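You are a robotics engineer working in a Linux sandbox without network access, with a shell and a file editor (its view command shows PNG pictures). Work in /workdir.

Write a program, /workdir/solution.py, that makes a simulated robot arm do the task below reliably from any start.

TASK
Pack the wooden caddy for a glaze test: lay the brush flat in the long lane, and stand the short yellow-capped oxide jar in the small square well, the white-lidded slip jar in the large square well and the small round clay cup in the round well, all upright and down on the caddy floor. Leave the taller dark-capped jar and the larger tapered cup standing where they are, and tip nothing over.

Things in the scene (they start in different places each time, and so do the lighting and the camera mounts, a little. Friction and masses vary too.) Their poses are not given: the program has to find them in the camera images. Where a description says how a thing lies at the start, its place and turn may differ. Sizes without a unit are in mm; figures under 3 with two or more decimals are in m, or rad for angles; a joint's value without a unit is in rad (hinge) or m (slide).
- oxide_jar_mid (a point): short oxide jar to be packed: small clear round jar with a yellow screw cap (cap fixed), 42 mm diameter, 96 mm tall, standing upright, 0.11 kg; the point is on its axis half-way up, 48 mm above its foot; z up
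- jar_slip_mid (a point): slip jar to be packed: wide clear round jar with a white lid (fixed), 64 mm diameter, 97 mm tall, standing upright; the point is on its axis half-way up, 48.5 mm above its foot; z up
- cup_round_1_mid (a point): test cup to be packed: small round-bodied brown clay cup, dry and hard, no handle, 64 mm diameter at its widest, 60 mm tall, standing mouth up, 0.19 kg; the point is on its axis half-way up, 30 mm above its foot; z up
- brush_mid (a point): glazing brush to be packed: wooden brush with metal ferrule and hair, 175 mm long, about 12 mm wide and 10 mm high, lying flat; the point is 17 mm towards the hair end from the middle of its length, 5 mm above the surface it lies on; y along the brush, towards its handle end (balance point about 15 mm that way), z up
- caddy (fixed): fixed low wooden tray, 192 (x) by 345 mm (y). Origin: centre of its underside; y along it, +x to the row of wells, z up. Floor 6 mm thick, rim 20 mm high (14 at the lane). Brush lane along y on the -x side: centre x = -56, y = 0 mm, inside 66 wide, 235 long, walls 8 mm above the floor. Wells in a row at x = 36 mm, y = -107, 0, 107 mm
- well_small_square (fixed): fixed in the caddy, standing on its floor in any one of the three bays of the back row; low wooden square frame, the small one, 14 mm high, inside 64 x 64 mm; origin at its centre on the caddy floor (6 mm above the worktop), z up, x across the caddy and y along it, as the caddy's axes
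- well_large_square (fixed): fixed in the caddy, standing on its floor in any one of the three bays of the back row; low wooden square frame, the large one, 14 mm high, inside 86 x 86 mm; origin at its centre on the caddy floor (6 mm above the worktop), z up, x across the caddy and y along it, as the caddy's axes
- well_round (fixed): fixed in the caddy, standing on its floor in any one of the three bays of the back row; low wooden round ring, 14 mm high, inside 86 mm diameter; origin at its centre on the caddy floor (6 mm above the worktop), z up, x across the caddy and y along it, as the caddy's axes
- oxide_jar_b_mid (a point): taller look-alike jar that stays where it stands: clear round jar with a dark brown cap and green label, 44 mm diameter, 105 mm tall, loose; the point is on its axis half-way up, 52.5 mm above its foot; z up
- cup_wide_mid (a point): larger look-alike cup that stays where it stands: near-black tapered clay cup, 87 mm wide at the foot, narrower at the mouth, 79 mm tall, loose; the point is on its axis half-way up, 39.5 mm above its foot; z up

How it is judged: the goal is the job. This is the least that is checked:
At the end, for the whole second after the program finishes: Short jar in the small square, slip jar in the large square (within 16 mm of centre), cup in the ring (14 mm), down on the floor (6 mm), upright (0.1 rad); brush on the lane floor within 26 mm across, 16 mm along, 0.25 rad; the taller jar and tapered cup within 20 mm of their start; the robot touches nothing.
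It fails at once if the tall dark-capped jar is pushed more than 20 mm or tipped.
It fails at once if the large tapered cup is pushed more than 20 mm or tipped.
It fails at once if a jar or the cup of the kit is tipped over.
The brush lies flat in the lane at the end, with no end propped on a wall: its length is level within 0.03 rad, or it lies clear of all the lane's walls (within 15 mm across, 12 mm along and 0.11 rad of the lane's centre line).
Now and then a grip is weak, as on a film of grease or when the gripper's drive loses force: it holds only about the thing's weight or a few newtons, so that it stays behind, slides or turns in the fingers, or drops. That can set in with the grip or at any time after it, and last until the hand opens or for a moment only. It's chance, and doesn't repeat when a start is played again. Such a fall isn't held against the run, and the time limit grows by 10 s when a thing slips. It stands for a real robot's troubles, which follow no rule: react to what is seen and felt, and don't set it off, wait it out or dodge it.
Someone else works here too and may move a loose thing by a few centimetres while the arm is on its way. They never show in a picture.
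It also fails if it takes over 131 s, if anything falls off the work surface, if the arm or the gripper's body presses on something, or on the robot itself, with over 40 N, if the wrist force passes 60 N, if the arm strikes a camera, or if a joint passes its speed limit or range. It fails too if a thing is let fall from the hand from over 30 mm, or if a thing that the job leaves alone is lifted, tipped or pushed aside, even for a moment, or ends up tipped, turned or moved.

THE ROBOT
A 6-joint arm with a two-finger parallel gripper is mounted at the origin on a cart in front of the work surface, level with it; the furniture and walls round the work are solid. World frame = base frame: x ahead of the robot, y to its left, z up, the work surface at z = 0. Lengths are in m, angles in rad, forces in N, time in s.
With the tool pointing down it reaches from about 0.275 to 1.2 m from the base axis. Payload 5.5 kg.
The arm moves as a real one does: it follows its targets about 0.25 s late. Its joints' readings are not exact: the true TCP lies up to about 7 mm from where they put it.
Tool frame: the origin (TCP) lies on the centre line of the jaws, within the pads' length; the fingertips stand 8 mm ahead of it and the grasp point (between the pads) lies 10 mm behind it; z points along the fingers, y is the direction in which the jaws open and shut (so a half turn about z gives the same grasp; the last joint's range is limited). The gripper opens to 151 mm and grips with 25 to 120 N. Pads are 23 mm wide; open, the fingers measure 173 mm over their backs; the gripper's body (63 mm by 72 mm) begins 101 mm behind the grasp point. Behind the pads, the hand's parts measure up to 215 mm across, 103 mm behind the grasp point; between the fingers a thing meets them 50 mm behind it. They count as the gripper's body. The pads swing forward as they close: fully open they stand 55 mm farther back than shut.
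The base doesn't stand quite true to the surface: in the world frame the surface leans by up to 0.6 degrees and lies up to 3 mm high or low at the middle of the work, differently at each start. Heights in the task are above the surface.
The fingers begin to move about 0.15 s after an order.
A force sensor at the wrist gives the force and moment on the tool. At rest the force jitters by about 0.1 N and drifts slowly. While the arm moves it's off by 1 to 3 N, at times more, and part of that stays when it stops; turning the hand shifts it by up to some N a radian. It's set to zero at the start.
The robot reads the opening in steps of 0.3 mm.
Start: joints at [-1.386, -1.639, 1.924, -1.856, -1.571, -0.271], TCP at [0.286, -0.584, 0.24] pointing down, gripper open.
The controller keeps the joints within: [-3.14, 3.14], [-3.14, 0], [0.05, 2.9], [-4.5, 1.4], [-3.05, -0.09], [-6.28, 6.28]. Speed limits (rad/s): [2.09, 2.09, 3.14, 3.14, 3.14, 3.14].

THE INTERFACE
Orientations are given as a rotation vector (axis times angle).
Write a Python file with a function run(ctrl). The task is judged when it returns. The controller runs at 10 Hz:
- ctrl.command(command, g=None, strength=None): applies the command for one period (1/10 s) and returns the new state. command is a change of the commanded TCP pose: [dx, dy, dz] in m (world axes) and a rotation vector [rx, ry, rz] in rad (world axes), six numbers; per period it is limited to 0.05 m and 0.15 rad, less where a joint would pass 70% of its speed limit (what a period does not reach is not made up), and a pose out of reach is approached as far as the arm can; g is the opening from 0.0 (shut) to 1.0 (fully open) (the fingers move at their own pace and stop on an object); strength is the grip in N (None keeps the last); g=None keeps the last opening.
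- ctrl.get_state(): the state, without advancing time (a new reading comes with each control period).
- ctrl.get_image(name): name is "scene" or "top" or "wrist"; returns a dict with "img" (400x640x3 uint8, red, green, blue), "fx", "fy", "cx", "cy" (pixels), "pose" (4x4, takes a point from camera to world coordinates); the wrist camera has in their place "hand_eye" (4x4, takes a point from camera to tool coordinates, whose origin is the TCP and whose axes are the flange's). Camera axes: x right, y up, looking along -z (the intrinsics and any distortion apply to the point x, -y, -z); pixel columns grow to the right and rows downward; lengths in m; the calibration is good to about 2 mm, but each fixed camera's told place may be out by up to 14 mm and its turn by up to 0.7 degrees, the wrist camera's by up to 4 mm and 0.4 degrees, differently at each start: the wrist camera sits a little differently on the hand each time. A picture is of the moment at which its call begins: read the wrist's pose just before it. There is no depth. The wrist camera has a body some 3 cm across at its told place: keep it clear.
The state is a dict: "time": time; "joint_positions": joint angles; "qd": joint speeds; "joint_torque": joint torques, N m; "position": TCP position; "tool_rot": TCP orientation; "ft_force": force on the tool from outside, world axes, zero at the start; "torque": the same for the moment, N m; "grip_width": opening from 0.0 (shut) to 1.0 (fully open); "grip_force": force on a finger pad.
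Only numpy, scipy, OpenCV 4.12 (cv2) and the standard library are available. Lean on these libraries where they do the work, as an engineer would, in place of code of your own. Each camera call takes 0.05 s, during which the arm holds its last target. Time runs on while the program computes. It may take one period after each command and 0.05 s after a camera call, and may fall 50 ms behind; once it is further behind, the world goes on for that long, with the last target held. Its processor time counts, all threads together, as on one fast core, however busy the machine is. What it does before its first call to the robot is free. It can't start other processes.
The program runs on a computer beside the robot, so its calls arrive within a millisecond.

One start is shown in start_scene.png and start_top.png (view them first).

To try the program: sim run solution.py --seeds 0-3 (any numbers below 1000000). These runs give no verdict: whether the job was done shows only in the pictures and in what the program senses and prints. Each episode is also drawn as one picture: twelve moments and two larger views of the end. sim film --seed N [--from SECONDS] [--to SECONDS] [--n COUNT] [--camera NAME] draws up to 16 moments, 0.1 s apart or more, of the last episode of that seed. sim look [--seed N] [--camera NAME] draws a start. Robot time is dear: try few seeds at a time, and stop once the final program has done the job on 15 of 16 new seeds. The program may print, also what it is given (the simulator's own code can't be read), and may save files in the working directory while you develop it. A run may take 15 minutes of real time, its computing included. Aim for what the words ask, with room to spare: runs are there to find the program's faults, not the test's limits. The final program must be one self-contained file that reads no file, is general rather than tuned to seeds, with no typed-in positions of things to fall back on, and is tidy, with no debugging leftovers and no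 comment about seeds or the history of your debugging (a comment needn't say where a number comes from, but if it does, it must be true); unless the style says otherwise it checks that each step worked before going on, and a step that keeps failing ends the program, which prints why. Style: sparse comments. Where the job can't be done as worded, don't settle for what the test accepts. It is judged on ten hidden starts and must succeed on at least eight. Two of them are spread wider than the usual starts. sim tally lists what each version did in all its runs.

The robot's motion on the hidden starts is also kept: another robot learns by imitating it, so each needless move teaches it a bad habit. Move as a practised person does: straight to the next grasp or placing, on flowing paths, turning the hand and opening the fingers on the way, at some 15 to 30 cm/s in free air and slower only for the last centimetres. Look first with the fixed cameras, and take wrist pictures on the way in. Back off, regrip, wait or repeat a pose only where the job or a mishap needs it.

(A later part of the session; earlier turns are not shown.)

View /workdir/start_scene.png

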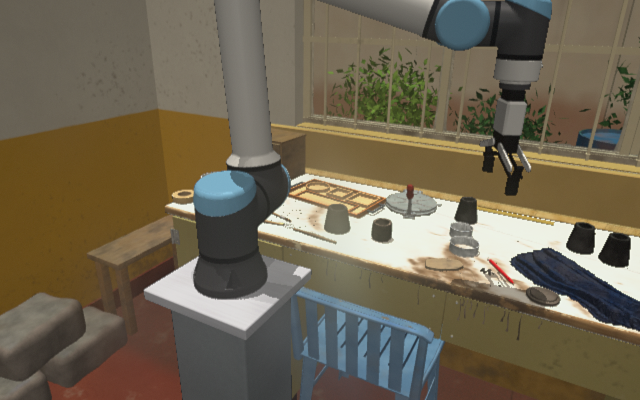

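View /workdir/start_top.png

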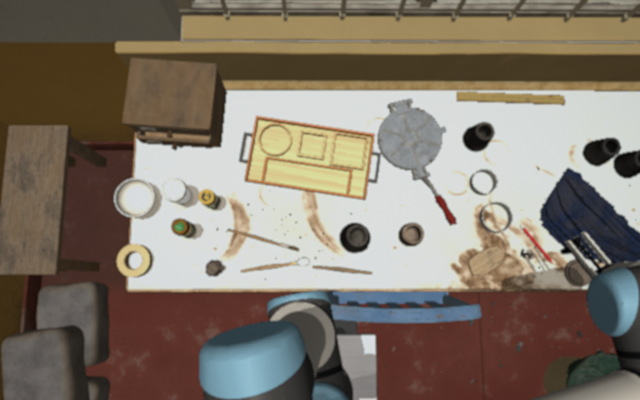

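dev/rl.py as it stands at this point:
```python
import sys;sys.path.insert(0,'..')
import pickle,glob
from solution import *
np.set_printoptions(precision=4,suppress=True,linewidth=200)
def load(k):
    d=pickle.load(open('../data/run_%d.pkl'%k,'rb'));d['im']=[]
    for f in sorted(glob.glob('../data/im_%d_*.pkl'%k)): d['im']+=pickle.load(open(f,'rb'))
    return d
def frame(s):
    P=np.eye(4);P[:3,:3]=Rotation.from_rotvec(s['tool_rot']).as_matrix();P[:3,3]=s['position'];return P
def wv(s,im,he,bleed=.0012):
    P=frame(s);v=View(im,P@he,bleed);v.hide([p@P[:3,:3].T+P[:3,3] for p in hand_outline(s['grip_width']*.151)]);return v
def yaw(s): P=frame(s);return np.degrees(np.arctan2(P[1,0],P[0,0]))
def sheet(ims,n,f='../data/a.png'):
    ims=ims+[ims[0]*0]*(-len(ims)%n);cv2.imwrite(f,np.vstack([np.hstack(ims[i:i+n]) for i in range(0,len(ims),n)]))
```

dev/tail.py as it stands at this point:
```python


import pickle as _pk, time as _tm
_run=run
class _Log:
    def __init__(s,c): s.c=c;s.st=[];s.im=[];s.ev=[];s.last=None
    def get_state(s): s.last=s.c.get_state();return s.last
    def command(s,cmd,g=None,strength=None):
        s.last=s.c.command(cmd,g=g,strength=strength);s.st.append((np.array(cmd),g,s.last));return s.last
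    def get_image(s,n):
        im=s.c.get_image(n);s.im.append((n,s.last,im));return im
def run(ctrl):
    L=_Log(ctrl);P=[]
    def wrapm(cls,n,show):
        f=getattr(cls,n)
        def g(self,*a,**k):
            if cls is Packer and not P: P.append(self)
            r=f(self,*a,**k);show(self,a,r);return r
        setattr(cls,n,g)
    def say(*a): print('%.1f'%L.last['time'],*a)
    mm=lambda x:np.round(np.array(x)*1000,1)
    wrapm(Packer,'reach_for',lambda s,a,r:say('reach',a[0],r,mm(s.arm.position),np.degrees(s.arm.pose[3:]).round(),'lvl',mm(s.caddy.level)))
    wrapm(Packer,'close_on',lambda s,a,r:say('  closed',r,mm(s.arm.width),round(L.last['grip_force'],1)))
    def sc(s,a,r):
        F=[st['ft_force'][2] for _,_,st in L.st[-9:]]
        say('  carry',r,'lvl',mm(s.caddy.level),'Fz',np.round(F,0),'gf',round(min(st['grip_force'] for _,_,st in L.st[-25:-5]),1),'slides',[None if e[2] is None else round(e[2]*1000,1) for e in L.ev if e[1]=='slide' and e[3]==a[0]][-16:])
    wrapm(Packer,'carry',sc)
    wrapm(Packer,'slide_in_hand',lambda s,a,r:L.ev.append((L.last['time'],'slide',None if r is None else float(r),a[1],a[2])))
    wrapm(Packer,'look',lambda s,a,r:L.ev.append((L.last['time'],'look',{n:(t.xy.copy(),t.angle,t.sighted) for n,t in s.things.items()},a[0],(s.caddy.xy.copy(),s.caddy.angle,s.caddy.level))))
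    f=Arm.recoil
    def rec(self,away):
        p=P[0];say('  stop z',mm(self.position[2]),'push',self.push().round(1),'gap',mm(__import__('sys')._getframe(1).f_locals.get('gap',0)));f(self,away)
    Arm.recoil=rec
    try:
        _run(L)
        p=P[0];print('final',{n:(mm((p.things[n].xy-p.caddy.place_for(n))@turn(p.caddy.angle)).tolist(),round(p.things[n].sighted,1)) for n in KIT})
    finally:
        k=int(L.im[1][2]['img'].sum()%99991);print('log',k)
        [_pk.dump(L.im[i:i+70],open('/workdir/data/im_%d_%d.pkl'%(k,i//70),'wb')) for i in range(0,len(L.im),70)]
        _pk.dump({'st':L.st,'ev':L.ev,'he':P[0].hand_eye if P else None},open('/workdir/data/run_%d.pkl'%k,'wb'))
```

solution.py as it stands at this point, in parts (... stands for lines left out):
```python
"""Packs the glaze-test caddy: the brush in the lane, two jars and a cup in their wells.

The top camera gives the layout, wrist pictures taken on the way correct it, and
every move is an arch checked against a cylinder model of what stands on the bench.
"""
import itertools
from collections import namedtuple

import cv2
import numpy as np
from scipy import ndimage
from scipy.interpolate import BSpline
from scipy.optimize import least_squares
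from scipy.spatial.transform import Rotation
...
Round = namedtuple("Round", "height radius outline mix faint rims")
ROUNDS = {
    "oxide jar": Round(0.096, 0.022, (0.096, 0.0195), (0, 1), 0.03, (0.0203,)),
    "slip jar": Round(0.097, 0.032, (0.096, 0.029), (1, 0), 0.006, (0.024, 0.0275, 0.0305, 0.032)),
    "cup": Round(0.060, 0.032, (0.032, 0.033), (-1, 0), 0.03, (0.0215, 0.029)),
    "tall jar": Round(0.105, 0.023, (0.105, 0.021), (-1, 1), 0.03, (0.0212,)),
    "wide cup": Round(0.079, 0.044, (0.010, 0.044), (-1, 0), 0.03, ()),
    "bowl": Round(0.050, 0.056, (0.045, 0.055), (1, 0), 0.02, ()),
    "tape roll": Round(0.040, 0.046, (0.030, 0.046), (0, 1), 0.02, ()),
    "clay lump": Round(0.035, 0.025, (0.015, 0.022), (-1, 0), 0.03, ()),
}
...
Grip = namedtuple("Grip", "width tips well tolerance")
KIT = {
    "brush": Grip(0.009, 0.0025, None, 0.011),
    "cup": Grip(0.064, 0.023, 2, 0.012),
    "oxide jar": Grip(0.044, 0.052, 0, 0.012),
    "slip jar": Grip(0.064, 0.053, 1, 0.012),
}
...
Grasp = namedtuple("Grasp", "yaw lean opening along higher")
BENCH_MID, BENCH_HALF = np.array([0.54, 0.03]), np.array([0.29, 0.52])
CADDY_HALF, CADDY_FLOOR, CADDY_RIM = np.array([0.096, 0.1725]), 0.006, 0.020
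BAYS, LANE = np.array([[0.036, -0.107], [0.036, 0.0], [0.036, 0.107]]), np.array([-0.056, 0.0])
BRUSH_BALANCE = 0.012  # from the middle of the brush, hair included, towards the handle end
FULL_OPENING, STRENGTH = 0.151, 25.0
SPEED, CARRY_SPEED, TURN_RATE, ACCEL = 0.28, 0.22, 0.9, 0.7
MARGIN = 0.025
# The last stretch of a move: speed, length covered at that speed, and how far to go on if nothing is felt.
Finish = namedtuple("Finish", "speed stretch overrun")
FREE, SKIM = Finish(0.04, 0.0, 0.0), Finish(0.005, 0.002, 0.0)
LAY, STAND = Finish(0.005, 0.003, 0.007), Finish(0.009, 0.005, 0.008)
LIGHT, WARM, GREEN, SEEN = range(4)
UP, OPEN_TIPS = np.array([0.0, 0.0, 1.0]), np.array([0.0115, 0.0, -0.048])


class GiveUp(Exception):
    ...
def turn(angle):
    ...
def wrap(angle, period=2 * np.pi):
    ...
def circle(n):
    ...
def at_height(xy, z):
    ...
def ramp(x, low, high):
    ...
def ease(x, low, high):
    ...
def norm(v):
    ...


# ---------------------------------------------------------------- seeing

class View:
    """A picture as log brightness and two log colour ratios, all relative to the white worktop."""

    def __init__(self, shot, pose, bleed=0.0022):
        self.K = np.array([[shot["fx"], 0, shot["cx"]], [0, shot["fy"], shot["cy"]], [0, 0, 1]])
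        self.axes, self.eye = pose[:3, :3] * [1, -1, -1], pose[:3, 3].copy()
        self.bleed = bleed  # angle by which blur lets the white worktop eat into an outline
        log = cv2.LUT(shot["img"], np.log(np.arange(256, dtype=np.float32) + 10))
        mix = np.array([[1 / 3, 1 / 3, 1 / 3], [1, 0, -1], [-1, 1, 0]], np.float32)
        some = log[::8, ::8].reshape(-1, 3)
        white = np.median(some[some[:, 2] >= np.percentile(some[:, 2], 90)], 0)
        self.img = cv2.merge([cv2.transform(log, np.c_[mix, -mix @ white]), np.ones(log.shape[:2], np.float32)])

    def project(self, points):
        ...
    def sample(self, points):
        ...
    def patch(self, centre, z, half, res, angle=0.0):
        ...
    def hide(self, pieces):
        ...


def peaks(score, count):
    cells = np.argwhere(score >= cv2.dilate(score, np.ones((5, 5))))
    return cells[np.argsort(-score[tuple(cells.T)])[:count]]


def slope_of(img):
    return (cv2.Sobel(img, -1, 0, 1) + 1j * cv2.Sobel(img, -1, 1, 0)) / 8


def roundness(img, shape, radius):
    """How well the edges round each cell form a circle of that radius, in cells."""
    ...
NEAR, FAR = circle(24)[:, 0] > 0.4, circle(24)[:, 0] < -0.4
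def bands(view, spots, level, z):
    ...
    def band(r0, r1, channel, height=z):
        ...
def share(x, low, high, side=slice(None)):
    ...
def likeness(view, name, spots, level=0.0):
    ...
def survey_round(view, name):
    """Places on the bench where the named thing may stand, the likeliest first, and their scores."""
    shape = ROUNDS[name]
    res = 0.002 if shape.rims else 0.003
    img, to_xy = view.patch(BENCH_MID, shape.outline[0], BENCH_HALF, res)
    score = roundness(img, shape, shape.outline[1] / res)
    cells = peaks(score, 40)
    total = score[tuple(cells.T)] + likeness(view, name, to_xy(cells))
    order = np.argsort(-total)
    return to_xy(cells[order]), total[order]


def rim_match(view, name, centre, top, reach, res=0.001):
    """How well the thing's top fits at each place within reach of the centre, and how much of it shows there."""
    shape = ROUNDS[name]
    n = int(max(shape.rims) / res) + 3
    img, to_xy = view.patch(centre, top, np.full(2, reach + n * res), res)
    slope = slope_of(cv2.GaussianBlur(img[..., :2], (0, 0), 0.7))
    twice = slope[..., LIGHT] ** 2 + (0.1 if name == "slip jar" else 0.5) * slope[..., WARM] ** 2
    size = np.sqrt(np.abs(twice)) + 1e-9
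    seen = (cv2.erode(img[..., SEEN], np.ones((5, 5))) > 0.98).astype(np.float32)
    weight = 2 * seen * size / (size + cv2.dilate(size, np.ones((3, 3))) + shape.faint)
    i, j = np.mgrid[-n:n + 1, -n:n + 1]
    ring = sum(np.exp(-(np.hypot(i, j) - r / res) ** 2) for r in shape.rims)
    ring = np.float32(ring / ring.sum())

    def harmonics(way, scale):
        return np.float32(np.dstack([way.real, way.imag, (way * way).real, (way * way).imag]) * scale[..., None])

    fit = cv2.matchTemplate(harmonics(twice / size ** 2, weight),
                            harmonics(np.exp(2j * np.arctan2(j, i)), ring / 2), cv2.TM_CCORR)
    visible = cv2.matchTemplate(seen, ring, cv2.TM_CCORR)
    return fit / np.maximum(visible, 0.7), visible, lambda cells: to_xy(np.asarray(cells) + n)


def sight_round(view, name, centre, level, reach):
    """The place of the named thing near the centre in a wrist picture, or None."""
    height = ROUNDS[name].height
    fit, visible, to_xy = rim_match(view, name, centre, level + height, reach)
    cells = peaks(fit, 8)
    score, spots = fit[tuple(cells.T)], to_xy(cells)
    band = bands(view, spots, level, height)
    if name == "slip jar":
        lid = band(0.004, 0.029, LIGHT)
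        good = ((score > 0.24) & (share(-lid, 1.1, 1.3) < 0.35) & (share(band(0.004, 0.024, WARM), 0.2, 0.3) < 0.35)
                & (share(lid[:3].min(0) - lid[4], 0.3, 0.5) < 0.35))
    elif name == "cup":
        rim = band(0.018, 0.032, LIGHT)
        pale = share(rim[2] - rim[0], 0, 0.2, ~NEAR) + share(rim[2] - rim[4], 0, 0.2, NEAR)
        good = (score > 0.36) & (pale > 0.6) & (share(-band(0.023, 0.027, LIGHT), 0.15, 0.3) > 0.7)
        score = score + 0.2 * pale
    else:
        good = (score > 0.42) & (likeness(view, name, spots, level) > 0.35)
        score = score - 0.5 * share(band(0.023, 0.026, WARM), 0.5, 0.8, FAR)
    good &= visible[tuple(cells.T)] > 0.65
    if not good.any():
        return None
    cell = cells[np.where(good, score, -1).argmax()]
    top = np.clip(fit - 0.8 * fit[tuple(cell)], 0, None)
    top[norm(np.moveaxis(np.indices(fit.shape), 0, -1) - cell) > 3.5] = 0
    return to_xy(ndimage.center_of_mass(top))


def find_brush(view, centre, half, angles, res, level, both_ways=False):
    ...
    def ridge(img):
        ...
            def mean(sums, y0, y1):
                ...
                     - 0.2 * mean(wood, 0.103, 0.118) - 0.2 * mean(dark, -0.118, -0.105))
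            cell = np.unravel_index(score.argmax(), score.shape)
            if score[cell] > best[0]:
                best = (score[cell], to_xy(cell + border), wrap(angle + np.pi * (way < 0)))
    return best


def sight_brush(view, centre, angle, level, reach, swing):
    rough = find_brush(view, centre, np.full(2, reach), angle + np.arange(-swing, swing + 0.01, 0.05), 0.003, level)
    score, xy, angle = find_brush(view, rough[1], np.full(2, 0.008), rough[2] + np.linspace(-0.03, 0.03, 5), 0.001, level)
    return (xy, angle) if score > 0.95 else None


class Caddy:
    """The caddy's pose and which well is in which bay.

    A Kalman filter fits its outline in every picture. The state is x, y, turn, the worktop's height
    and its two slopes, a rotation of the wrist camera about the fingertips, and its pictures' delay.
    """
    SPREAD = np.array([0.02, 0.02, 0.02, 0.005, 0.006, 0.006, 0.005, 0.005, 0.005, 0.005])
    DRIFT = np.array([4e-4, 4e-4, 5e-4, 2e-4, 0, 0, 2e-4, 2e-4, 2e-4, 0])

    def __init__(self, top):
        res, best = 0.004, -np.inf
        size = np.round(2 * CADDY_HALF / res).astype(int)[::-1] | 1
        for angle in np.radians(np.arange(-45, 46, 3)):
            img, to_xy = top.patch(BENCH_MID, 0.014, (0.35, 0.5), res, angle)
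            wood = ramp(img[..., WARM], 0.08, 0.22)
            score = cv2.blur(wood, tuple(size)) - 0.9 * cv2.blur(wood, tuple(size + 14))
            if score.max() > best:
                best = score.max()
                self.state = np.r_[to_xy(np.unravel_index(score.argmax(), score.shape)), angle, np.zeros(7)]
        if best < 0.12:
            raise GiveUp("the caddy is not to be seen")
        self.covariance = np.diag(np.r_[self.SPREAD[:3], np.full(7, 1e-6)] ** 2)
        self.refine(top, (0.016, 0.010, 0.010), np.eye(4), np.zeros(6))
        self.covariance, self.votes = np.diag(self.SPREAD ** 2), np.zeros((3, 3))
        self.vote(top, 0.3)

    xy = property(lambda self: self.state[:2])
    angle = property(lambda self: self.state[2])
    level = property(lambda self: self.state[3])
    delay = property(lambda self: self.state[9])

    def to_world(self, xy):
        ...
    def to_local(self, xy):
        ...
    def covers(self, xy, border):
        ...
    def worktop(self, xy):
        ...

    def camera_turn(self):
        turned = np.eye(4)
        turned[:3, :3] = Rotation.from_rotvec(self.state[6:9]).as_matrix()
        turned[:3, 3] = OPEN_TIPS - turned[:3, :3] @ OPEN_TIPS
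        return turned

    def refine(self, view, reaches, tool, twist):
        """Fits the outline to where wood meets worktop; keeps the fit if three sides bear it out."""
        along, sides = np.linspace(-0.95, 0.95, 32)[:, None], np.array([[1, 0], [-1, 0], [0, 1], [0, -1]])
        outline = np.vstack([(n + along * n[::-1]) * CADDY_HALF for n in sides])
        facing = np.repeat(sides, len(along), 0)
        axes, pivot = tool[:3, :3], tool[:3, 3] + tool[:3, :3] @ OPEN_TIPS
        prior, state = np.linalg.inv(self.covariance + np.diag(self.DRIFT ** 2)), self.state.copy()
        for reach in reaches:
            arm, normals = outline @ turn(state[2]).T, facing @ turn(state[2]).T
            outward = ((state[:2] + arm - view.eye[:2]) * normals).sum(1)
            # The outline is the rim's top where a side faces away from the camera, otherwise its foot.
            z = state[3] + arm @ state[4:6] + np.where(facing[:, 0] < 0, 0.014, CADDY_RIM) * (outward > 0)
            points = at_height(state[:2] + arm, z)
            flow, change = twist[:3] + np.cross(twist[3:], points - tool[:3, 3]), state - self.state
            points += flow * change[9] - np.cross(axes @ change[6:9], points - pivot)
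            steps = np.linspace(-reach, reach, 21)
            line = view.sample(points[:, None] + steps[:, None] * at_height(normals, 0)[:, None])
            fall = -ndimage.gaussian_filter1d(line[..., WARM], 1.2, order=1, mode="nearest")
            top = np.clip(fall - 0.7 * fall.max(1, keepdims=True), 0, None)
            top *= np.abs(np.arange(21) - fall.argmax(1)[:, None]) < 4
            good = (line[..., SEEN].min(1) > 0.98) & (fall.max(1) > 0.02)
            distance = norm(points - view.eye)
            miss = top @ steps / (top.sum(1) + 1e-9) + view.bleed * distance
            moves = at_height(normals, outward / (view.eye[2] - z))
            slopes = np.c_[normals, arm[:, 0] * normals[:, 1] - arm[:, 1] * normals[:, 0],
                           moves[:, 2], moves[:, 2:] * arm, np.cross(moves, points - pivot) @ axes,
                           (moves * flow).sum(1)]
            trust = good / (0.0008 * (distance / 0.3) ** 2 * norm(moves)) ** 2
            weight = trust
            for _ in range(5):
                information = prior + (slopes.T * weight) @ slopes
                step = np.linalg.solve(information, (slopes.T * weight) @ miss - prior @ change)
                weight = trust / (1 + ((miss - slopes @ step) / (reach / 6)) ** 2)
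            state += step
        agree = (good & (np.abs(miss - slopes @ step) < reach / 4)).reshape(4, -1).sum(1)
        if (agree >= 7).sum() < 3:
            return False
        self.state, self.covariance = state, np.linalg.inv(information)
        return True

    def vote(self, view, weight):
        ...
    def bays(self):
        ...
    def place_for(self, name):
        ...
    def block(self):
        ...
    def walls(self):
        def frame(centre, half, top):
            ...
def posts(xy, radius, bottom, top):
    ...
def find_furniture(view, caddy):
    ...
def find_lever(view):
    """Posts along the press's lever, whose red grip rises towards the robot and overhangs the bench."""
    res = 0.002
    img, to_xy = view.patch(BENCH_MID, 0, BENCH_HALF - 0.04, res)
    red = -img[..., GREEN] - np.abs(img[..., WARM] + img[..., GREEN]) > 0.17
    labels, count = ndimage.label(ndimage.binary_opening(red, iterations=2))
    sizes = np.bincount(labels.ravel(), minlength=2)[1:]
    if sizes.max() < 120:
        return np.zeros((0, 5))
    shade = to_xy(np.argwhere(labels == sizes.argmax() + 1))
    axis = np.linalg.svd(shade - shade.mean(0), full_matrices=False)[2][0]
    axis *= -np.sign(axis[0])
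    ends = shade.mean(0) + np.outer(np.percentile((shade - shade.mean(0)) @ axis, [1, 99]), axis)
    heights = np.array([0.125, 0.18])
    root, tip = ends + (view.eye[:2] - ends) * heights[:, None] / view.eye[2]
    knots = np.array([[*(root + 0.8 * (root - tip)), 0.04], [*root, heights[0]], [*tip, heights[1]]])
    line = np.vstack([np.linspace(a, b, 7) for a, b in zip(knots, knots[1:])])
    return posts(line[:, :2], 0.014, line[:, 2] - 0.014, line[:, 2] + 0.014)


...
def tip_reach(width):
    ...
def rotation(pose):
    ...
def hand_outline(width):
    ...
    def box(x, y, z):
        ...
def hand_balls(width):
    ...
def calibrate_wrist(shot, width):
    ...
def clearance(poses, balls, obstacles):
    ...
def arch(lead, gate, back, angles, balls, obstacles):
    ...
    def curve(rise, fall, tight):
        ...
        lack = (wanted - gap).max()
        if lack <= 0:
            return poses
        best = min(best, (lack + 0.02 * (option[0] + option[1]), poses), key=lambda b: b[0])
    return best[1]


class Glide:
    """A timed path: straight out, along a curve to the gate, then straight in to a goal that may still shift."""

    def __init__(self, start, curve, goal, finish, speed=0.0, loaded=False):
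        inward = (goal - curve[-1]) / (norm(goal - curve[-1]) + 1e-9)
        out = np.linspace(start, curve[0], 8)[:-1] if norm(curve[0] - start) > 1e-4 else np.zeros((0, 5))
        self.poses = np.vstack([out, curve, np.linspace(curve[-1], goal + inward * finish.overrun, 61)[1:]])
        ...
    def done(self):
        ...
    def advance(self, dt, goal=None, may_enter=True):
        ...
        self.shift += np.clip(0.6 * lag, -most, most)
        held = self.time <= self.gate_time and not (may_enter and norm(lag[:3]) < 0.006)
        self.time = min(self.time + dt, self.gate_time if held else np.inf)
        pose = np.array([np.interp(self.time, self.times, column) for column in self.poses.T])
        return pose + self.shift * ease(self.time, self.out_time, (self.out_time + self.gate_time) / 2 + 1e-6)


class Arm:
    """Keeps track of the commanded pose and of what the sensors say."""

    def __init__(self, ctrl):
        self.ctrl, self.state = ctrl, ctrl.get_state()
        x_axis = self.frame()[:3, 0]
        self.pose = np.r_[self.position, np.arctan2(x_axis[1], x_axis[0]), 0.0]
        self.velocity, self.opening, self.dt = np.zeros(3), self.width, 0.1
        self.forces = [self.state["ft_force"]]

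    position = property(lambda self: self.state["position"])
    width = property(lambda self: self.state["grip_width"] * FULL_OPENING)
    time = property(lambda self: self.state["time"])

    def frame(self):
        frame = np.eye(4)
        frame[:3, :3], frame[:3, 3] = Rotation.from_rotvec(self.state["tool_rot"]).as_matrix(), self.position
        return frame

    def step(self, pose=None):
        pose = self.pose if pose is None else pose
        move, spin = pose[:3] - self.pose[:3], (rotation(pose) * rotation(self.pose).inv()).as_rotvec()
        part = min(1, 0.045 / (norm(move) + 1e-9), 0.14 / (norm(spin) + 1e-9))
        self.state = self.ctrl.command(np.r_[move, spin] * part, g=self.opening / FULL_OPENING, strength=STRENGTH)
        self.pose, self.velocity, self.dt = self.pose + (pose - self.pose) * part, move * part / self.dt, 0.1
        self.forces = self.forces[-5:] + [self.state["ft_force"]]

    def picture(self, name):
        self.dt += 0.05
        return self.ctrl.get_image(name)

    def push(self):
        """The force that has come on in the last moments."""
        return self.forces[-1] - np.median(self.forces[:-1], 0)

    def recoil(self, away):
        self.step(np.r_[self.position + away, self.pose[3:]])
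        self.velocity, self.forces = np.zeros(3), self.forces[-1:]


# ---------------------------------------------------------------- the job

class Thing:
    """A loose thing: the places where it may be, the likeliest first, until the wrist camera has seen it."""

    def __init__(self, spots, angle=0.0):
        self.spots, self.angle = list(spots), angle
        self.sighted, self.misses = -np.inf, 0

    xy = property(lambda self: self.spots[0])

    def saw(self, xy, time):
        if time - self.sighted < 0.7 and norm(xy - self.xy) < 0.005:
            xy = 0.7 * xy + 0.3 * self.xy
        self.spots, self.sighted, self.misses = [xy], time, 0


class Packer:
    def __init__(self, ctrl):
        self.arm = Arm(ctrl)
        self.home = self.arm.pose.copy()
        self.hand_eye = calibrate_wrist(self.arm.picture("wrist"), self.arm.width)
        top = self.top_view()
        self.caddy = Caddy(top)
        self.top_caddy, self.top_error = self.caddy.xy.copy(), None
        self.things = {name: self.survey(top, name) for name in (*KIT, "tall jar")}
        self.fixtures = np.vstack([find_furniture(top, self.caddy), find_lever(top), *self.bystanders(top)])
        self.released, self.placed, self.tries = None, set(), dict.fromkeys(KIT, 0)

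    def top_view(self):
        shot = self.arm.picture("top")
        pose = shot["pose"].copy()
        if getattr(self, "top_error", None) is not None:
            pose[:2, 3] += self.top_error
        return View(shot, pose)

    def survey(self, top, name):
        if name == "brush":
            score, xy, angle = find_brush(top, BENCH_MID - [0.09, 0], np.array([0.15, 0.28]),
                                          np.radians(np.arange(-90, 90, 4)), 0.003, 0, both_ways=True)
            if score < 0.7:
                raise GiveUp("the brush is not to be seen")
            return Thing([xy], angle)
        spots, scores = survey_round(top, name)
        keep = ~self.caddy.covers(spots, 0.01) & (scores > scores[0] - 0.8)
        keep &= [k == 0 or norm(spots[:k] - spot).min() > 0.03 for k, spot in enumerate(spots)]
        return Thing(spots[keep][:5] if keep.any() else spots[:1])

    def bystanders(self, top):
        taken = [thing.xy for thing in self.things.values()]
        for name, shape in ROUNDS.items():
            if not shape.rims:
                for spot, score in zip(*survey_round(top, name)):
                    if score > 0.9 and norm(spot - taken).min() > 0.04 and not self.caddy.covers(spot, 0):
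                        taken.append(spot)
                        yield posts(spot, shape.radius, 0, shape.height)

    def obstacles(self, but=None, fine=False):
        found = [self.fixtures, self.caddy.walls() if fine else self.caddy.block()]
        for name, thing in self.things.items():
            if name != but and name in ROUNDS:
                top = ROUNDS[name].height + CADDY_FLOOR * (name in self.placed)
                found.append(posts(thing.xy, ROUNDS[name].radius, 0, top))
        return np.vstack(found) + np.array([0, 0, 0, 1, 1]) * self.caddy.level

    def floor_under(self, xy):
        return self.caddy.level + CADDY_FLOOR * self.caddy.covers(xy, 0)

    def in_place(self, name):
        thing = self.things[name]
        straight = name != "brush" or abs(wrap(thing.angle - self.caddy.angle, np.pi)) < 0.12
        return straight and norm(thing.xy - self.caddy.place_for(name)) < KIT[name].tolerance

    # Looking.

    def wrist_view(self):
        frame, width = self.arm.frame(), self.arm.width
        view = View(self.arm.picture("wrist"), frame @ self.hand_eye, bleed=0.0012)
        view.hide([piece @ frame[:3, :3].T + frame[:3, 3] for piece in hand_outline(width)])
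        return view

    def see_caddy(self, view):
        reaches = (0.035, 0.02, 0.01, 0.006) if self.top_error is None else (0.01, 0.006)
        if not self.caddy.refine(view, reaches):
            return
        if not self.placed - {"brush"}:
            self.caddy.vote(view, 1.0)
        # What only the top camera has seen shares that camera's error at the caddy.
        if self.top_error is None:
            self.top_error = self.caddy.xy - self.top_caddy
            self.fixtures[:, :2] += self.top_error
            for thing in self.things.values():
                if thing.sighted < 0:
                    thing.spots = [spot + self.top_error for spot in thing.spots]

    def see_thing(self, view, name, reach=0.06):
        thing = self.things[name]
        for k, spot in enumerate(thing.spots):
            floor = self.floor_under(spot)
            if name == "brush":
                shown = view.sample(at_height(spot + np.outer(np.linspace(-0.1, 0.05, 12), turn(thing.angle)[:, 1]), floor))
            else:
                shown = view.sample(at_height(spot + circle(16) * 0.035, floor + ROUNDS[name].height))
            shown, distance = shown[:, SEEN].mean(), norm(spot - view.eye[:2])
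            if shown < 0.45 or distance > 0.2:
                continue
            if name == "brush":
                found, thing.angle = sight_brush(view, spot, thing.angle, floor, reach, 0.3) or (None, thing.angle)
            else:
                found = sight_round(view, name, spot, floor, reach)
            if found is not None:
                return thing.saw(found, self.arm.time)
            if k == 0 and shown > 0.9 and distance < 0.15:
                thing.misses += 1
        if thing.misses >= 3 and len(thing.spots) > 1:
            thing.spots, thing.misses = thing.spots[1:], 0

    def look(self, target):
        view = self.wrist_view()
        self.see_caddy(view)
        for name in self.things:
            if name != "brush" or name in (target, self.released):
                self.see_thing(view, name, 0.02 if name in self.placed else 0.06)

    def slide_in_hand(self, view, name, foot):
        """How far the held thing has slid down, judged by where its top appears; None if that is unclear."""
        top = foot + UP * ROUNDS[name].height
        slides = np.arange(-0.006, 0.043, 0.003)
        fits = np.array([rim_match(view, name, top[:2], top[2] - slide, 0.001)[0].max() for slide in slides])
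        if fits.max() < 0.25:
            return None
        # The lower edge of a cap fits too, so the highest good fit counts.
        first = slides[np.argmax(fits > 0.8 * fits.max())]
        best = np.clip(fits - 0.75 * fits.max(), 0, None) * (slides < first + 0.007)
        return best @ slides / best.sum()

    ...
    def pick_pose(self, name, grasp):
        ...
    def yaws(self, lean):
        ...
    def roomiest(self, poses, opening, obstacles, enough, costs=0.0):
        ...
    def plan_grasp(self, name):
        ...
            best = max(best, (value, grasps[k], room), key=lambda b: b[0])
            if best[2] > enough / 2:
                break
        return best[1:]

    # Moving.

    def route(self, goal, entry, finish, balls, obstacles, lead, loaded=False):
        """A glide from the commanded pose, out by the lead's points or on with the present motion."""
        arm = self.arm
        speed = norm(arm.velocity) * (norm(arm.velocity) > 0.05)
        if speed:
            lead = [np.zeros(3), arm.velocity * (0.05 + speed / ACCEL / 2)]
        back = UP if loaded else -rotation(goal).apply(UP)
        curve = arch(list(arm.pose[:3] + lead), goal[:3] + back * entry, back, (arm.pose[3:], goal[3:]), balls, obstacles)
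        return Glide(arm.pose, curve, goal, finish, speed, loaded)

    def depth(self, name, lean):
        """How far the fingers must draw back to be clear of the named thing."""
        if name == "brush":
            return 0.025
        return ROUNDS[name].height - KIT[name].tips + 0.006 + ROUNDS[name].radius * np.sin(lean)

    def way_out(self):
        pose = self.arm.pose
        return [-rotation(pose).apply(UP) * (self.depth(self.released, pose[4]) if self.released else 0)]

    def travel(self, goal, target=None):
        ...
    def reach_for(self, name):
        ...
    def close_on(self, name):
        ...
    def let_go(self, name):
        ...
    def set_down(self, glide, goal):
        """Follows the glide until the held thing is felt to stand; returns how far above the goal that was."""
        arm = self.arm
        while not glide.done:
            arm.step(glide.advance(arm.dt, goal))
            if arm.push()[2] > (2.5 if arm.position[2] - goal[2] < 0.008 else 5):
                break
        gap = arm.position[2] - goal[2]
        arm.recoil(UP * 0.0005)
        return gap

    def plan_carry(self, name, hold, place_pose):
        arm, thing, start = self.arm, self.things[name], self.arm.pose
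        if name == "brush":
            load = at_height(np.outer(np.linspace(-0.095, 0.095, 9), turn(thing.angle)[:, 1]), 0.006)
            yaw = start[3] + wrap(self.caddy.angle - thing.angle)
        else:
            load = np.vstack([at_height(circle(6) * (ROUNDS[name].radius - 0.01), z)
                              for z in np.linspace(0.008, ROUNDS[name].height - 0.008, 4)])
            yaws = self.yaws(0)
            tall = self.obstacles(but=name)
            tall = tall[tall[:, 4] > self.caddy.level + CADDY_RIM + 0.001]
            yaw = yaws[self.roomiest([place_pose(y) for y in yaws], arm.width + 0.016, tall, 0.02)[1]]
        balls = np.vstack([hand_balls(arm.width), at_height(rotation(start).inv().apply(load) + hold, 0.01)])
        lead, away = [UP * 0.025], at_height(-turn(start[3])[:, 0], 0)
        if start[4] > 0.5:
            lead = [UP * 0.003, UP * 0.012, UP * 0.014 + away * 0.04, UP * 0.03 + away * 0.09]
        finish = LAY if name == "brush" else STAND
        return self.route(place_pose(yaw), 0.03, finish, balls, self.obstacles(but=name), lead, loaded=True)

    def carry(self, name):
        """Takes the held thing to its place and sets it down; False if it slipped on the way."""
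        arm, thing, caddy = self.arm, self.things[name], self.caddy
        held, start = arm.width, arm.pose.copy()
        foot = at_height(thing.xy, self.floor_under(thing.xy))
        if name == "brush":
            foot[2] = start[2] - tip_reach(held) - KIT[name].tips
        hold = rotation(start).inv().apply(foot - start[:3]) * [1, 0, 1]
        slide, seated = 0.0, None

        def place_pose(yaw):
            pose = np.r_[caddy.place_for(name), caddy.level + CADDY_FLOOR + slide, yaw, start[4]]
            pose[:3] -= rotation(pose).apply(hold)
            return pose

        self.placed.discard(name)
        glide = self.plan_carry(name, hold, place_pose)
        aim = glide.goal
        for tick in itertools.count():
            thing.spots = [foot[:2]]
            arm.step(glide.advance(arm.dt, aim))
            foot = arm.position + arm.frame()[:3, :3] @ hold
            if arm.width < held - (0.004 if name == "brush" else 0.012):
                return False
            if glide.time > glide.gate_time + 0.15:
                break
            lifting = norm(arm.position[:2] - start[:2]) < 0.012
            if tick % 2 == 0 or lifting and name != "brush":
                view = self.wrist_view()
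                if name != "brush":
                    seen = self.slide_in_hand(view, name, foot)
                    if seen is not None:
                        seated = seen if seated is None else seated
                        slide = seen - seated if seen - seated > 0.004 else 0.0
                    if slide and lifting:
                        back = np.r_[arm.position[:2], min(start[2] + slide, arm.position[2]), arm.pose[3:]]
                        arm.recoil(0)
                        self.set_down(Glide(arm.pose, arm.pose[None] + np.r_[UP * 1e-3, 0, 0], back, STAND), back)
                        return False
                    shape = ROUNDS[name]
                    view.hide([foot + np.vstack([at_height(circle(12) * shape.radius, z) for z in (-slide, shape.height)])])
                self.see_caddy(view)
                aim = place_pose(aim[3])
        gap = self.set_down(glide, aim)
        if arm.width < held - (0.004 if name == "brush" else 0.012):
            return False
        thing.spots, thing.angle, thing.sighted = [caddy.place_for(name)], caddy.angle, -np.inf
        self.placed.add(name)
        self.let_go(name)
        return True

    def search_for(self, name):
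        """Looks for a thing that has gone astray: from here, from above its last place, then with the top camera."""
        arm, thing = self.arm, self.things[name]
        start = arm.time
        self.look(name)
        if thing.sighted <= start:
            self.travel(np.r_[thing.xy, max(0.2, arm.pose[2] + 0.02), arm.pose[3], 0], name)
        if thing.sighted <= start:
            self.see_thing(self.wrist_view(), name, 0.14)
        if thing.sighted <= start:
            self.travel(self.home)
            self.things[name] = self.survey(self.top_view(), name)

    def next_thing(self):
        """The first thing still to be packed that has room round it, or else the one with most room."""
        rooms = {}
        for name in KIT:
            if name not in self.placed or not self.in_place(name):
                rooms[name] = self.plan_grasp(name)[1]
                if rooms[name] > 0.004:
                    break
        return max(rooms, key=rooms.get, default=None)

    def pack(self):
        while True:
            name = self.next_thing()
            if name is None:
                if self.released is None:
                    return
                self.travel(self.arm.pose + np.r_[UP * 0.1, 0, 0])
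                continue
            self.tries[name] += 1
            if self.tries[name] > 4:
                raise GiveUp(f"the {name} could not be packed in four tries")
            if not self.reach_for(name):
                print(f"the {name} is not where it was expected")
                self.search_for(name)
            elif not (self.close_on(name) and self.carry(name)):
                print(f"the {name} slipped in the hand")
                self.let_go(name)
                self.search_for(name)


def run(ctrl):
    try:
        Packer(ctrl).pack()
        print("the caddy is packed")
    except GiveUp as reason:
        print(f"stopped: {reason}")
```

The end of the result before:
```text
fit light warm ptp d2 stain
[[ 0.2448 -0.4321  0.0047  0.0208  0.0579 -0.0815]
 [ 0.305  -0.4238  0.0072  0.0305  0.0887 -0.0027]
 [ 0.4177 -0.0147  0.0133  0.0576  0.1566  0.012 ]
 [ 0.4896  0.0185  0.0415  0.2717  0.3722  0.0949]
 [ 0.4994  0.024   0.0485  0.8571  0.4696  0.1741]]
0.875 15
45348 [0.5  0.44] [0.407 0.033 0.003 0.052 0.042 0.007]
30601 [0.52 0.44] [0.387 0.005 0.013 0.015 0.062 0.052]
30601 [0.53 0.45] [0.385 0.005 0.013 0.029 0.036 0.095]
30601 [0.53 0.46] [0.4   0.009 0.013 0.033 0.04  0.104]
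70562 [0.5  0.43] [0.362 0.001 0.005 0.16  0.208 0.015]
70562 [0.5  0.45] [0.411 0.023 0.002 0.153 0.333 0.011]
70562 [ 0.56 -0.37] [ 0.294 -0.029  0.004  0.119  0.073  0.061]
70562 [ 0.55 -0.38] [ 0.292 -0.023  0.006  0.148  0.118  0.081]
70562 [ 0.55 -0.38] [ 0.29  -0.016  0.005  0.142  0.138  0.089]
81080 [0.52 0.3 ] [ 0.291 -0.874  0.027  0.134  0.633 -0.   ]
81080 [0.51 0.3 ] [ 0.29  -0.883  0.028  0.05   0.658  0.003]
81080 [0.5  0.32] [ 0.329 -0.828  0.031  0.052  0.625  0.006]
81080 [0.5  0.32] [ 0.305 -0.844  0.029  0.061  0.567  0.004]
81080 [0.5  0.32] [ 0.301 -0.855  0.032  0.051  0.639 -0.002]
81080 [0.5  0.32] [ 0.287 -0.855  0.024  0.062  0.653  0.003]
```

```bash
cd /workdir; python3 - <<'E'
s=open('solution.py').read()
def rep(a,b,n=1):
    global s
    assert s.count(a)==n,(a,s.count(a));s=s.replace(a,b)
def between(a,b,new):
    global s
    i=s.index(a);j=s.index(b,i);s=s[:i]+new+s[j:]
rep("import itertools\n","import copy\nimport itertools\n")
rep("def __init__(self, shot, pose, bleed=0.0022):","def __init__(self, shot, pose):")
rep("        self.bleed = bleed  # angle by which blur lets the white worktop eat into an outline\n","")
rep("view.bleed * distance","BLEED * distance")
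rep("MARGIN = 0.025\n","MARGIN = 0.025\nBLEED = 0.0024  # angle by which blur lets the white worktop eat into an outline\n")
rep("(0.0008 * (dist","(0.0012 * (dist")
rep('''        if (agree >= 7).sum() < 3:
            return False
        self.state, self.covariance = state, np.linalg.inv(information)
        return True
''','''        if (agree >= 7).sum() >= (2 if self.pinned else 3):
            self.state, self.covariance = state, np.linalg.inv(information)
''')
rep("keeps the fit if three sides bear it out.","keeps the fit if enough sides bear it out.")
rep("    delay = property(lambda self: self.state[9])\n","    delay = property(lambda self: self.state[9])\n    pinned = property(lambda self: max(self.covariance[0, 0], self.covariance[1, 1]) < 0.004 ** 2)\n")
rep("def refine(self, view, reaches, tool, twist):","def refine(self, view, tool, twist):")
rep("self.refine(top, (0.016, 0.010, 0.010), np.eye(4)","self.refine(top, np.eye(4)")
rep("        for reach in reaches:\n","        for reach in (0.01, 0.006) if self.pinned else (0.035, 0.02, 0.012, 0.008):\n")
rep("img, to_xy = view.patch(BENCH_MID, shape.outline[0], BENCH_HALF, res)","img, to_xy = view.patch(BENCH_MID, shape.outline[0], BENCH_HALF + [0, 0 if shape.rims else 0.04], res)")
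rep("    seen = (cv2.erode(img[..., SEEN], np.ones((5, 5))) > 0.98).astype(np.float32)\n    weight = 2","    seen = cv2.erode(np.float32((img[..., SEEN] > 0.98) & (redness(img) < 0.4)), np.ones((5, 5)))\n    weight = 2")
rep("red = -img[..., GREEN] - np.abs(img[..., WARM] + img[..., GREEN]) > 0.17\n    labels, count = ndimage.label(ndimage.binary_opening(red, iterations=2))","labels, _ = ndimage.label(ndimage.binary_opening(redness(img) > 0.17, iterations=2))")
rep("def slope_of(img):",'''def redness(img):
    return -img[..., GREEN] - np.abs(img[..., WARM] + img[..., GREEN])


def slope_of(img):''')
between('        lid = band(0.004, 0.029, LIGHT)','    elif name == "cup":','''        # The lid is white, and its rim is a fine relief, unlike a steel ring, a stain or the inside of the bowl.
        contrast = np.percentile(np.ptp(band(0.016, 0.029, LIGHT), axis=0), 40, axis=1)
        relief = np.median(np.abs(np.diff(band(0.025, 0.035, LIGHT), 2, axis=0)).max(0), 1)
        stain = np.median(band(0.02, 0.03, WARM).max(0) - band(0.004, 0.016, WARM).mean(0), 1)
        good = ((score > 0.29) & (contrast < 0.13) & (relief > 0.065) & (relief < 0.5) & (stain < 0.05)
                & (np.median(band(0.004, 0.028, LIGHT), (0, 2)) > -0.95)
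                & (np.median(np.abs(band(0.004, 0.028, WARM)), (0, 2)) < 0.14))
''')
between('def sight_brush','class Caddy','''def sight_brush(view, centre, angle, level, reach, swing):
    """The middle and turn of the brush near the given ones in a wrist picture, or None."""
    _, xy, angle = find_brush(view, centre, np.full(2, reach), angle + np.arange(-swing, swing + 0.01, 0.05), 0.003, level)
    score, xy, angle = find_brush(view, xy, np.full(2, 0.008), angle + np.linspace(-0.03, 0.03, 5), 0.001, level)
    along = np.array([-0.087, -0.061, -0.037])[:, None] + np.linspace(-0.009, 0.009, 7)
    hair, ferrule, neck = view.sample(at_height(xy + along[..., None] * turn(angle)[:, 1], level + 0.005)).mean(1)
    whole = min(hair[SEEN], ferrule[SEEN], neck[SEEN]) > 0.95
    return (xy, angle) if score > 0.9 and whole and min(neck[WARM], hair[WARM]) - ferrule[WARM] > 0.1 else None


''')
between('def arch(','class Glide','''def arch(leads, gate, back, angles, balls, obstacles):
    """The shortest clear curve that sets out along one of the leads and comes to the gate against back."""
    def curve(lead, rise, fall, tight):
        first, last = lead[-1] + UP * rise, gate + back * fall
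        points = [*lead, first, *([first + (last - first) * k for k in (0.2, 0.8)] if tight else []), last, gate]
        points = np.array([p for p, q in zip(points, [np.inf] + points) if norm(p - q) > 1e-6])
        knots = np.r_[0, 0, np.linspace(0, 1, len(points) - 1), 1, 1]
        xyz = BSpline(knots, points, 2)(np.linspace(0, 1, 61))
        way = np.r_[0, np.cumsum(norm(np.diff(xyz, axis=0)))]
        begin = min(norm(lead[-1] - lead[0]) + 0.05 * way[-1], 0.5 * way[-1])
        return np.c_[xyz, angles[0] + ease(way, begin, 0.9 * way[-1])[:, None] * (angles[1] - angles[0])], way

    best = (np.inf, None)
    for lead, rises in leads:
        options = itertools.product(rises, (0.025, 0.05, 0.09, 0.15), (False, True))
        for rise, fall, tight in sorted(options, key=lambda o: o[0] + o[1] + 0.07 * o[2]):
            poses, way = curve(lead, rise, fall, tight)
            gap, way = clearance(poses[::2], balls, obstacles), way[::2]
            wanted = np.minimum(MARGIN, np.minimum(gap[0] + 0.1 * way, gap[-1] + 0.1 * (way[-1] - way)) - 0.004)
            lack = wanted - gap
            if lack.max() <= 0:
                return poses
            best = min(best, (lack.max() + 0.02 * (rise + fall), poses), key=lambda b: b[0])
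            if lack[way < 0.5 * norm(lead[-1] - lead[0])].max(initial=0) > 0.005:
                break
    return best[1]


''')
between('class Arm:','    def picture(self','''class Arm:
    """Keeps track of the commanded pose and of what the sensors say."""

    def __init__(self, ctrl):
        self.ctrl, self.state, self.twist = ctrl, ctrl.get_state(), np.zeros(6)
        x_axis = self.frame()[:3, 0]
        self.pose = np.r_[self.position, np.arctan2(x_axis[1], x_axis[0]), 0.0]
        self.velocity, self.opening, self.dt = np.zeros(3), self.width, 0.1
        self.forces = [self.state["ft_force"]]

    position = property(lambda self: self.state["position"])
    turned = property(lambda self: Rotation.from_rotvec(self.state["tool_rot"]))
    width = property(lambda self: self.state["grip_width"] * FULL_OPENING)
    time = property(lambda self: self.state["time"])

    def frame(self, ago=0.0):
        frame = np.eye(4)
        frame[:3, :3] = (Rotation.from_rotvec(-ago * self.twist[3:]) * self.turned).as_matrix()
        frame[:3, 3] = self.position - ago * self.twist[:3]
        return frame

    def step(self, pose=None):
        pose = self.pose if pose is None else pose
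        move, spin = pose[:3] - self.pose[:3], (rotation(pose) * rotation(self.pose).inv()).as_rotvec()
        part = min(1, 0.045 / (norm(move) + 1e-9), 0.14 / (norm(spin) + 1e-9))
        position, turned, time = self.position, self.turned, self.time
        self.state = self.ctrl.command(np.r_[move, spin] * part, g=self.opening / FULL_OPENING, strength=STRENGTH)
        self.twist = np.r_[self.position - position, (self.turned * turned.inv()).as_rotvec()] / (self.time - time)
        self.pose, self.velocity, self.dt = self.pose + (pose - self.pose) * part, move * part / self.dt, 0.1
        self.forces = self.forces[-5:] + [self.state["ft_force"]]

''')
rep("        self.dt += 0.05\n","        self.dt = 0.15\n")
between('class Thing:','    def slide_in_hand','''class Thing:
    """A loose thing: the places where it may be, the likeliest first, and when the wrist camera last saw it."""

    def __init__(self, spots, angle=0.0):
        self.spots, self.angle = list(spots), angle
        self.sighted, self.misses = -np.inf, 0

    xy = property(lambda self: self.spots[0])

    def saw(self, xy, time):
        if time - self.sighted < 0.7 and norm(xy - self.xy) < 0.005:
            xy = 0.7 * xy + 0.3 * self.xy
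        self.spots[0], self.sighted, self.misses = xy, time, 0

    def missed(self):
        self.misses += 1
        if self.misses >= 4 and self.sighted < 0 and len(self.spots) > 1:
            self.spots, self.misses = self.spots[1:], 0


class Packer:
    def __init__(self, ctrl):
        self.arm = Arm(ctrl)
        self.home = self.arm.pose.copy()
        self.released, self.placed, self.tries = None, set(), dict.fromkeys(KIT, 0)
        self.hand_eye = calibrate_wrist(self.arm.picture("wrist"), self.arm.width)
        top = self.top_view()
        self.caddy = Caddy(top)
        self.top_caddy = copy.copy(self.caddy)
        self.things = {name: self.survey(top, name) for name in (*KIT, "tall jar")}
        self.fixtures = np.vstack([find_furniture(top, self.caddy), find_lever(top), *self.bystanders(top)])

    def top_view(self):
        shot = self.arm.picture("top")
        return View(shot, shot["pose"])

    def survey(self, top, name):
        """Finds a thing in the top picture; its place is taken relative to the caddy, to cancel the camera's error."""
        angle = 0.0
        if name == "brush":
            strayed = 0.11 * (self.tries[name] > 0)
            score, xy, angle = find_brush(top, BENCH_MID + [strayed - 0.09, 0], np.array([0.15 + strayed, 0.28]),
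                                          np.radians(np.arange(-90, 90, 4)), 0.003, 0, both_ways=True)
            if score < 0.7:
                raise GiveUp("the brush is not to be seen")
            spots = xy[None]
        else:
            spots, scores = survey_round(top, name)
            apart = [k == 0 or norm(spots[:k] - spot).min() > 0.03 for k, spot in enumerate(spots)]
            spots = spots[(scores > scores[0] - 0.8) & apart][:5]
        return Thing(self.caddy.to_world(self.top_caddy.to_local(spots)), angle)

    def bystanders(self, top):
        taken = [thing.xy for thing in self.things.values()]
        for name, shape in ROUNDS.items():
            if not shape.rims:
                for spot, score in zip(*survey_round(top, name)):
                    if score > 0.85 and norm(spot - taken).min() > 0.04 and not self.caddy.covers(spot, 0):
                        taken.append(spot)
                        yield posts(spot, shape.radius, 0, shape.height)

    def obstacles(self, but=None, fine=False):
        found = [self.fixtures, self.caddy.walls() if fine else self.caddy.block()]
        for name, thing in self.things.items():
            if name != but and name in ROUNDS:
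                top = ROUNDS[name].height + CADDY_FLOOR * (name in self.placed)
                found.append(posts(thing.xy, ROUNDS[name].radius, 0, top))
        return np.vstack(found) + np.array([0, 0, 0, 1, 1]) * self.caddy.level

    def floor_under(self, xy):
        return self.caddy.worktop(xy) + CADDY_FLOOR * self.caddy.covers(xy, 0)

    def in_place(self, name):
        thing = self.things[name]
        straight = name != "brush" or abs(wrap(thing.angle - self.caddy.angle, np.pi)) < 0.12
        return straight and norm(thing.xy - self.caddy.place_for(name)) < KIT[name].tolerance

    # Looking.

    def wrist_view(self):
        frame, width = self.arm.frame(self.caddy.delay), self.arm.width
        view = View(self.arm.picture("wrist"), frame @ self.caddy.camera_turn() @ self.hand_eye)
        view.hide([piece @ frame[:3, :3].T + frame[:3, 3] for piece in hand_outline(width)])
        return view

    def see_caddy(self, view):
        caddy, before = self.caddy, copy.copy(self.caddy)
        caddy.refine(view, self.arm.frame(caddy.delay), self.arm.twist)
        if caddy.pinned and not self.placed - {"brush"}:
            caddy.vote(view, 1.0)
        self.fixtures[:, :2] = caddy.to_world(before.to_local(self.fixtures[:, :2]))
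        for thing in self.things.values():
            if thing.sighted < 0:
                thing.spots = list(caddy.to_world(before.to_local(np.array(thing.spots))))

    def see_thing(self, view, name, wide=False):
        thing = self.things[name]
        floor, distance = self.floor_under(thing.xy), norm(thing.xy - view.eye[:2])
        reach = 0.14 if wide else 0.025 if name in self.placed else 0.06
        if name == "brush":
            outline = at_height(thing.xy + np.outer(np.linspace(-0.1, 0.05, 12), turn(thing.angle)[:, 1]), floor)
        else:
            outline = at_height(thing.xy + circle(16) * 0.035, floor + ROUNDS[name].height)
        shown = view.sample(outline)[:, SEEN].mean()
        if shown < 0.45 or distance > 0.2:
            return
        if name == "brush":
            sighting = sight_brush(view, thing.xy, thing.angle, floor, reach, np.pi if wide else 0.3)
            found, thing.angle = sighting or (None, thing.angle)
        else:
            found = sight_round(view, name, thing.xy, floor, reach)
        if found is not None:
            thing.saw(found, self.arm.time)
        elif shown > 0.9 and distance < 0.15:
            thing.missed()

    def look(self, target):
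        view = self.wrist_view()
        self.see_caddy(view)
        for name, thing in self.things.items():
            if name != "brush" or name == target or name in self.placed and thing.sighted < 0:
                self.see_thing(view, name)

''')
between('    def route(self','    def depth(self','''    def route(self, goal, entry, finish, balls, obstacles, out, loaded=False):
        """A glide from the commanded pose: first out by the given offset, or on with the present motion."""
        arm, here = self.arm, self.arm.pose[:3]
        speed = norm(arm.velocity) * (norm(arm.velocity) > 0.05)
        rises = (0, 0.04, 0.09, 0.16)
        if speed:
            leads = [([here, here + arm.velocity * (0.05 + speed / ACCEL / 2)], rises)]
        else:
            leads = [([here + out], (0.025, 0.05, 0.08, 0.12, 0.17, 0.23) if out.any() else rises)]
        if arm.pose[4] and not speed:
            # A leaning hand is under something, and may have to leave sideways.
            ways = at_height(-circle(8)[[0, 1, 7, 2, 6]] @ turn(arm.pose[3]).T, 0)
            low = here + (UP * 0.012 if loaded else out)
            sideways = [([low - UP * 0.009 * loaded, low + UP * 0.003, low + UP * 0.006 + way * 0.04,
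                          low + UP * 0.025 + way * 0.09], rises) for way in ways]
            leads = sideways if loaded else leads + sideways
        # Things away from both ends get extra room, as they have not been seen closely.
        obstacles = obstacles.copy()
        remote = np.minimum(norm(obstacles[:, :2] - here[:2]), norm(obstacles[:, :2] - goal[:2])) > 0.16
        obstacles[remote, 2] += 0.02
        back = UP if loaded else -rotation(goal).apply(UP)
        curve = arch(leads, goal[:3] + back * entry, back, (arm.pose[3:], goal[3:]), balls, obstacles)
        return Glide(arm.pose, curve, goal, finish, speed, loaded)

''')
rep("return [-rotation(pose).apply(UP) * (self.depth(self.released, pose[4]) if self.released else 0)]","return -rotation(pose).apply(UP) * (self.depth(self.released, pose[4]) if self.released else 0)")
between('        lead, away = [UP','        finish = LAY','')
rep("self.obstacles(but=name), lead, loaded=True)","self.obstacles(but=name), UP * 0.025, loaded=True)")
rep('''            pose = np.r_[caddy.place_for(name), caddy.level + CADDY_FLOOR + slide, yaw, start[4]]''','''            place = caddy.place_for(name)
            pose = np.r_[place, self.floor_under(place) + slide, yaw, start[4]]''')
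rep("slide, seated = 0.0, None","slide, heights = 0.0, []")
between("                    seen = self.slide_in_hand","                    shape = ROUNDS[name]",'''                    heights += [h for h in [self.slide_in_hand(view, name, foot)] if h is not None]
                    slide = min(heights[-1 if lifting else -2:]) - heights[0] if heights else 0.0
                    slide *= slide > 0.005
                    if slide and lifting:
                        self.put_back(np.r_[arm.position[:2], min(start[2] + slide, arm.position[2]), arm.pose[3:]])
                        thing.sighted = arm.time
                        return False
''')
rep('''    def plan_carry(''','''    def put_back(self, pose):
        arm = self.arm
        arm.recoil(UP * 0.002)
        self.set_down(Glide(arm.pose, arm.pose[None], pose, STAND._replace(overrun=0.002)), pose)

    def plan_carry(''')
rep('''        """Follows the glide until the held thing is felt to stand; returns how far above the goal that was."""''','''        """Follows the glide until the held thing is felt to stand."""''')
rep('''        gap = arm.position[2] - goal[2]
        arm.recoil(UP * 0.0005)
        return gap
''','''        arm.recoil(UP * 0.0005)
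''')
rep("gap = self.set_down(glide, aim)","self.set_down(glide, aim)")
rep('''        self.placed.discard(name)
''','''        self.placed.discard(name)
        thing.sighted = -np.inf
''')
rep("thing.spots, thing.angle, thing.sighted = [caddy.place_for(name)], caddy.angle, -np.inf","thing.spots, thing.angle = [caddy.place_for(name)], caddy.angle")
between('    def search_for','def run(ctrl)','''    def search_for(self, name):
        """Looks for a thing that has gone astray: from here, from above its last place, then with the top camera."""
        arm, thing = self.arm, self.things[name]
        recent = arm.time - 1.0
        arm.step()
        self.look(name)
        if thing.sighted < recent:
            self.travel(np.r_[thing.xy, max(0.16, arm.pose[2] + 0.02), arm.pose[3], 0], name)
        if thing.sighted < recent:
            arm.step()
            self.see_thing(self.wrist_view(), name, wide=True)
        if thing.sighted < recent and len(thing.spots) > 1:
            self.things[name] = Thing(thing.spots[1:])
        elif thing.sighted < recent:
            self.travel(self.home)
            self.things[name] = self.survey(self.top_view(), name)

    def next_thing(self):
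        """The first thing still to be packed that has room round it, or else the one with most room."""
        rooms = {}
        for name in KIT:
            if name not in self.placed or not self.in_place(name):
                rooms[name] = self.plan_grasp(name)[1]
                if rooms[name] > 0.004:
                    break
        return max(rooms, key=rooms.get, default=None)

    def count_try(self, name):
        self.tries[name] += 1
        if self.tries[name] > 5:
            raise GiveUp(f"the {name} could not be packed and seen in its place in five tries")

    def pack(self):
        while True:
            name = self.next_thing()
            unseen = [name for name in self.placed if self.things[name].sighted < 0]
            if name is not None:
                self.count_try(name)
                if not self.reach_for(name):
                    print(f"the {name} is not where it was expected")
                    self.search_for(name)
                elif not (self.close_on(name) and self.carry(name)):
                    print(f"the {name} slipped in the hand")
                    self.let_go(name)
                    self.search_for(name)
            elif self.released:
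                self.travel(self.arm.pose + np.r_[UP * 0.1, 0, 0])
            elif unseen:
                self.count_try(unseen[0])
                self.search_for(unseen[0])
            else:
                return


''')
rep("self.see_thing(view, name, 0.02 if name in self.placed else 0.06)","",0)
open('solution.py','w').write(s)
s=open('dev/tail.py').read()
rep("mm(__import__('sys')._getframe(1).f_locals.get('gap',0))","mm(self.position[2]-__import__('sys')._getframe(1).f_locals.get('goal',self.position)[2])")
rep("print('final',","print('state',mm(p.caddy.state),'bays',p.caddy.bays(),np.round(sorted(p.caddy.votes[range(3),o].sum() for o in itertools.permutations(range(3)))[-2:],2));print('final',")
rep("    f=Arm.recoil","""    global arch
    fa=arch
    def arch(leads,gate,back,angles,balls,obs):
        t=_tm.process_time();r=fa(leads,gate,back,angles,balls,obs);g=clearance(r,balls,obs)
        if g.min()<.012 or _tm.process_time()-t>.12: say('    arch gap',mm([g[0],g.min(),g[-1]]),'apex',mm(r[:,2].max()),'cpu %.2f'%(_tm.process_time()-t))
        return r
    f=Arm.recoil""")
rep("[-16:])","[-16::2])")
open('dev/tail.py','w').write(s)
E
cd dev; python3 t20.py; cat > t27.py <<'E'
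from rl import *
class C:
    def __init__(s,d):s.d=d
    def get_state(s):return s.d['im'][0][1]
    def get_image(s,n):return s.d['im'][0 if n=='wrist' else 1][2]
def replay(d):
    P=Packer(C(d));st=[x[2] for x in d['st']];T=[x['time'] for x in st]
    for n,s,im in d['im'][2:]:
        if n!='wrist':continue
        i=T.index(s['time']);p=st[max(i-1,0)];a=P.arm;a.state=s
        a.twist=np.r_[s['position']-p['position'],(a.turned*Rotation.from_rotvec(p['tool_rot']).inv()).as_rotvec()]/max(s['time']-p['time'],.1)
        a.ctrl.get_image=lambda n:im;v=P.wrist_view();P.see_caddy(v);yield P,s,im,v,d['st'][i][1]
if __name__=='__main__':
    ims=[]
    for k,ts in ((70562,(1.9,39.3,40.0,40.4,41.7)),(77322,(2.0,32.2,32.3)),(30601,(18.6,))):
        ts=list(ts)
        for P,s,im,v,g in replay(load(k)):
            if ts and s['time']>=ts[0]-.06:
                ts.pop(0);o=im['img'][...,::-1].copy();L=P.fixtures[P.fixtures[:,3]>0]
                for q in L:
                    p=np.r_[q[:2],(q[3]+q[4])/2+P.caddy.level];cv2.circle(o,tuple(v.project(p).round().astype(int)),int(307*.014/norm(p-v.eye)),(0,255,0))
                ims.append(o)
            if (k,round(s['time'])) in ((77322,27),(70562,19)):print(k,s['time'],'floor',P.floor_under(s['position'][:2]))
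    sheet(ims,3)
E
python3 t27.py
```

```text
Traceback (most recent call last):
  File "/workdir/dev/t20.py", line 22, in <module>
    a,op,room=P.plan_grasp(n)
    ^^^^^^^^^
ValueError: not enough values to unpack (expected 3, got 2)
```

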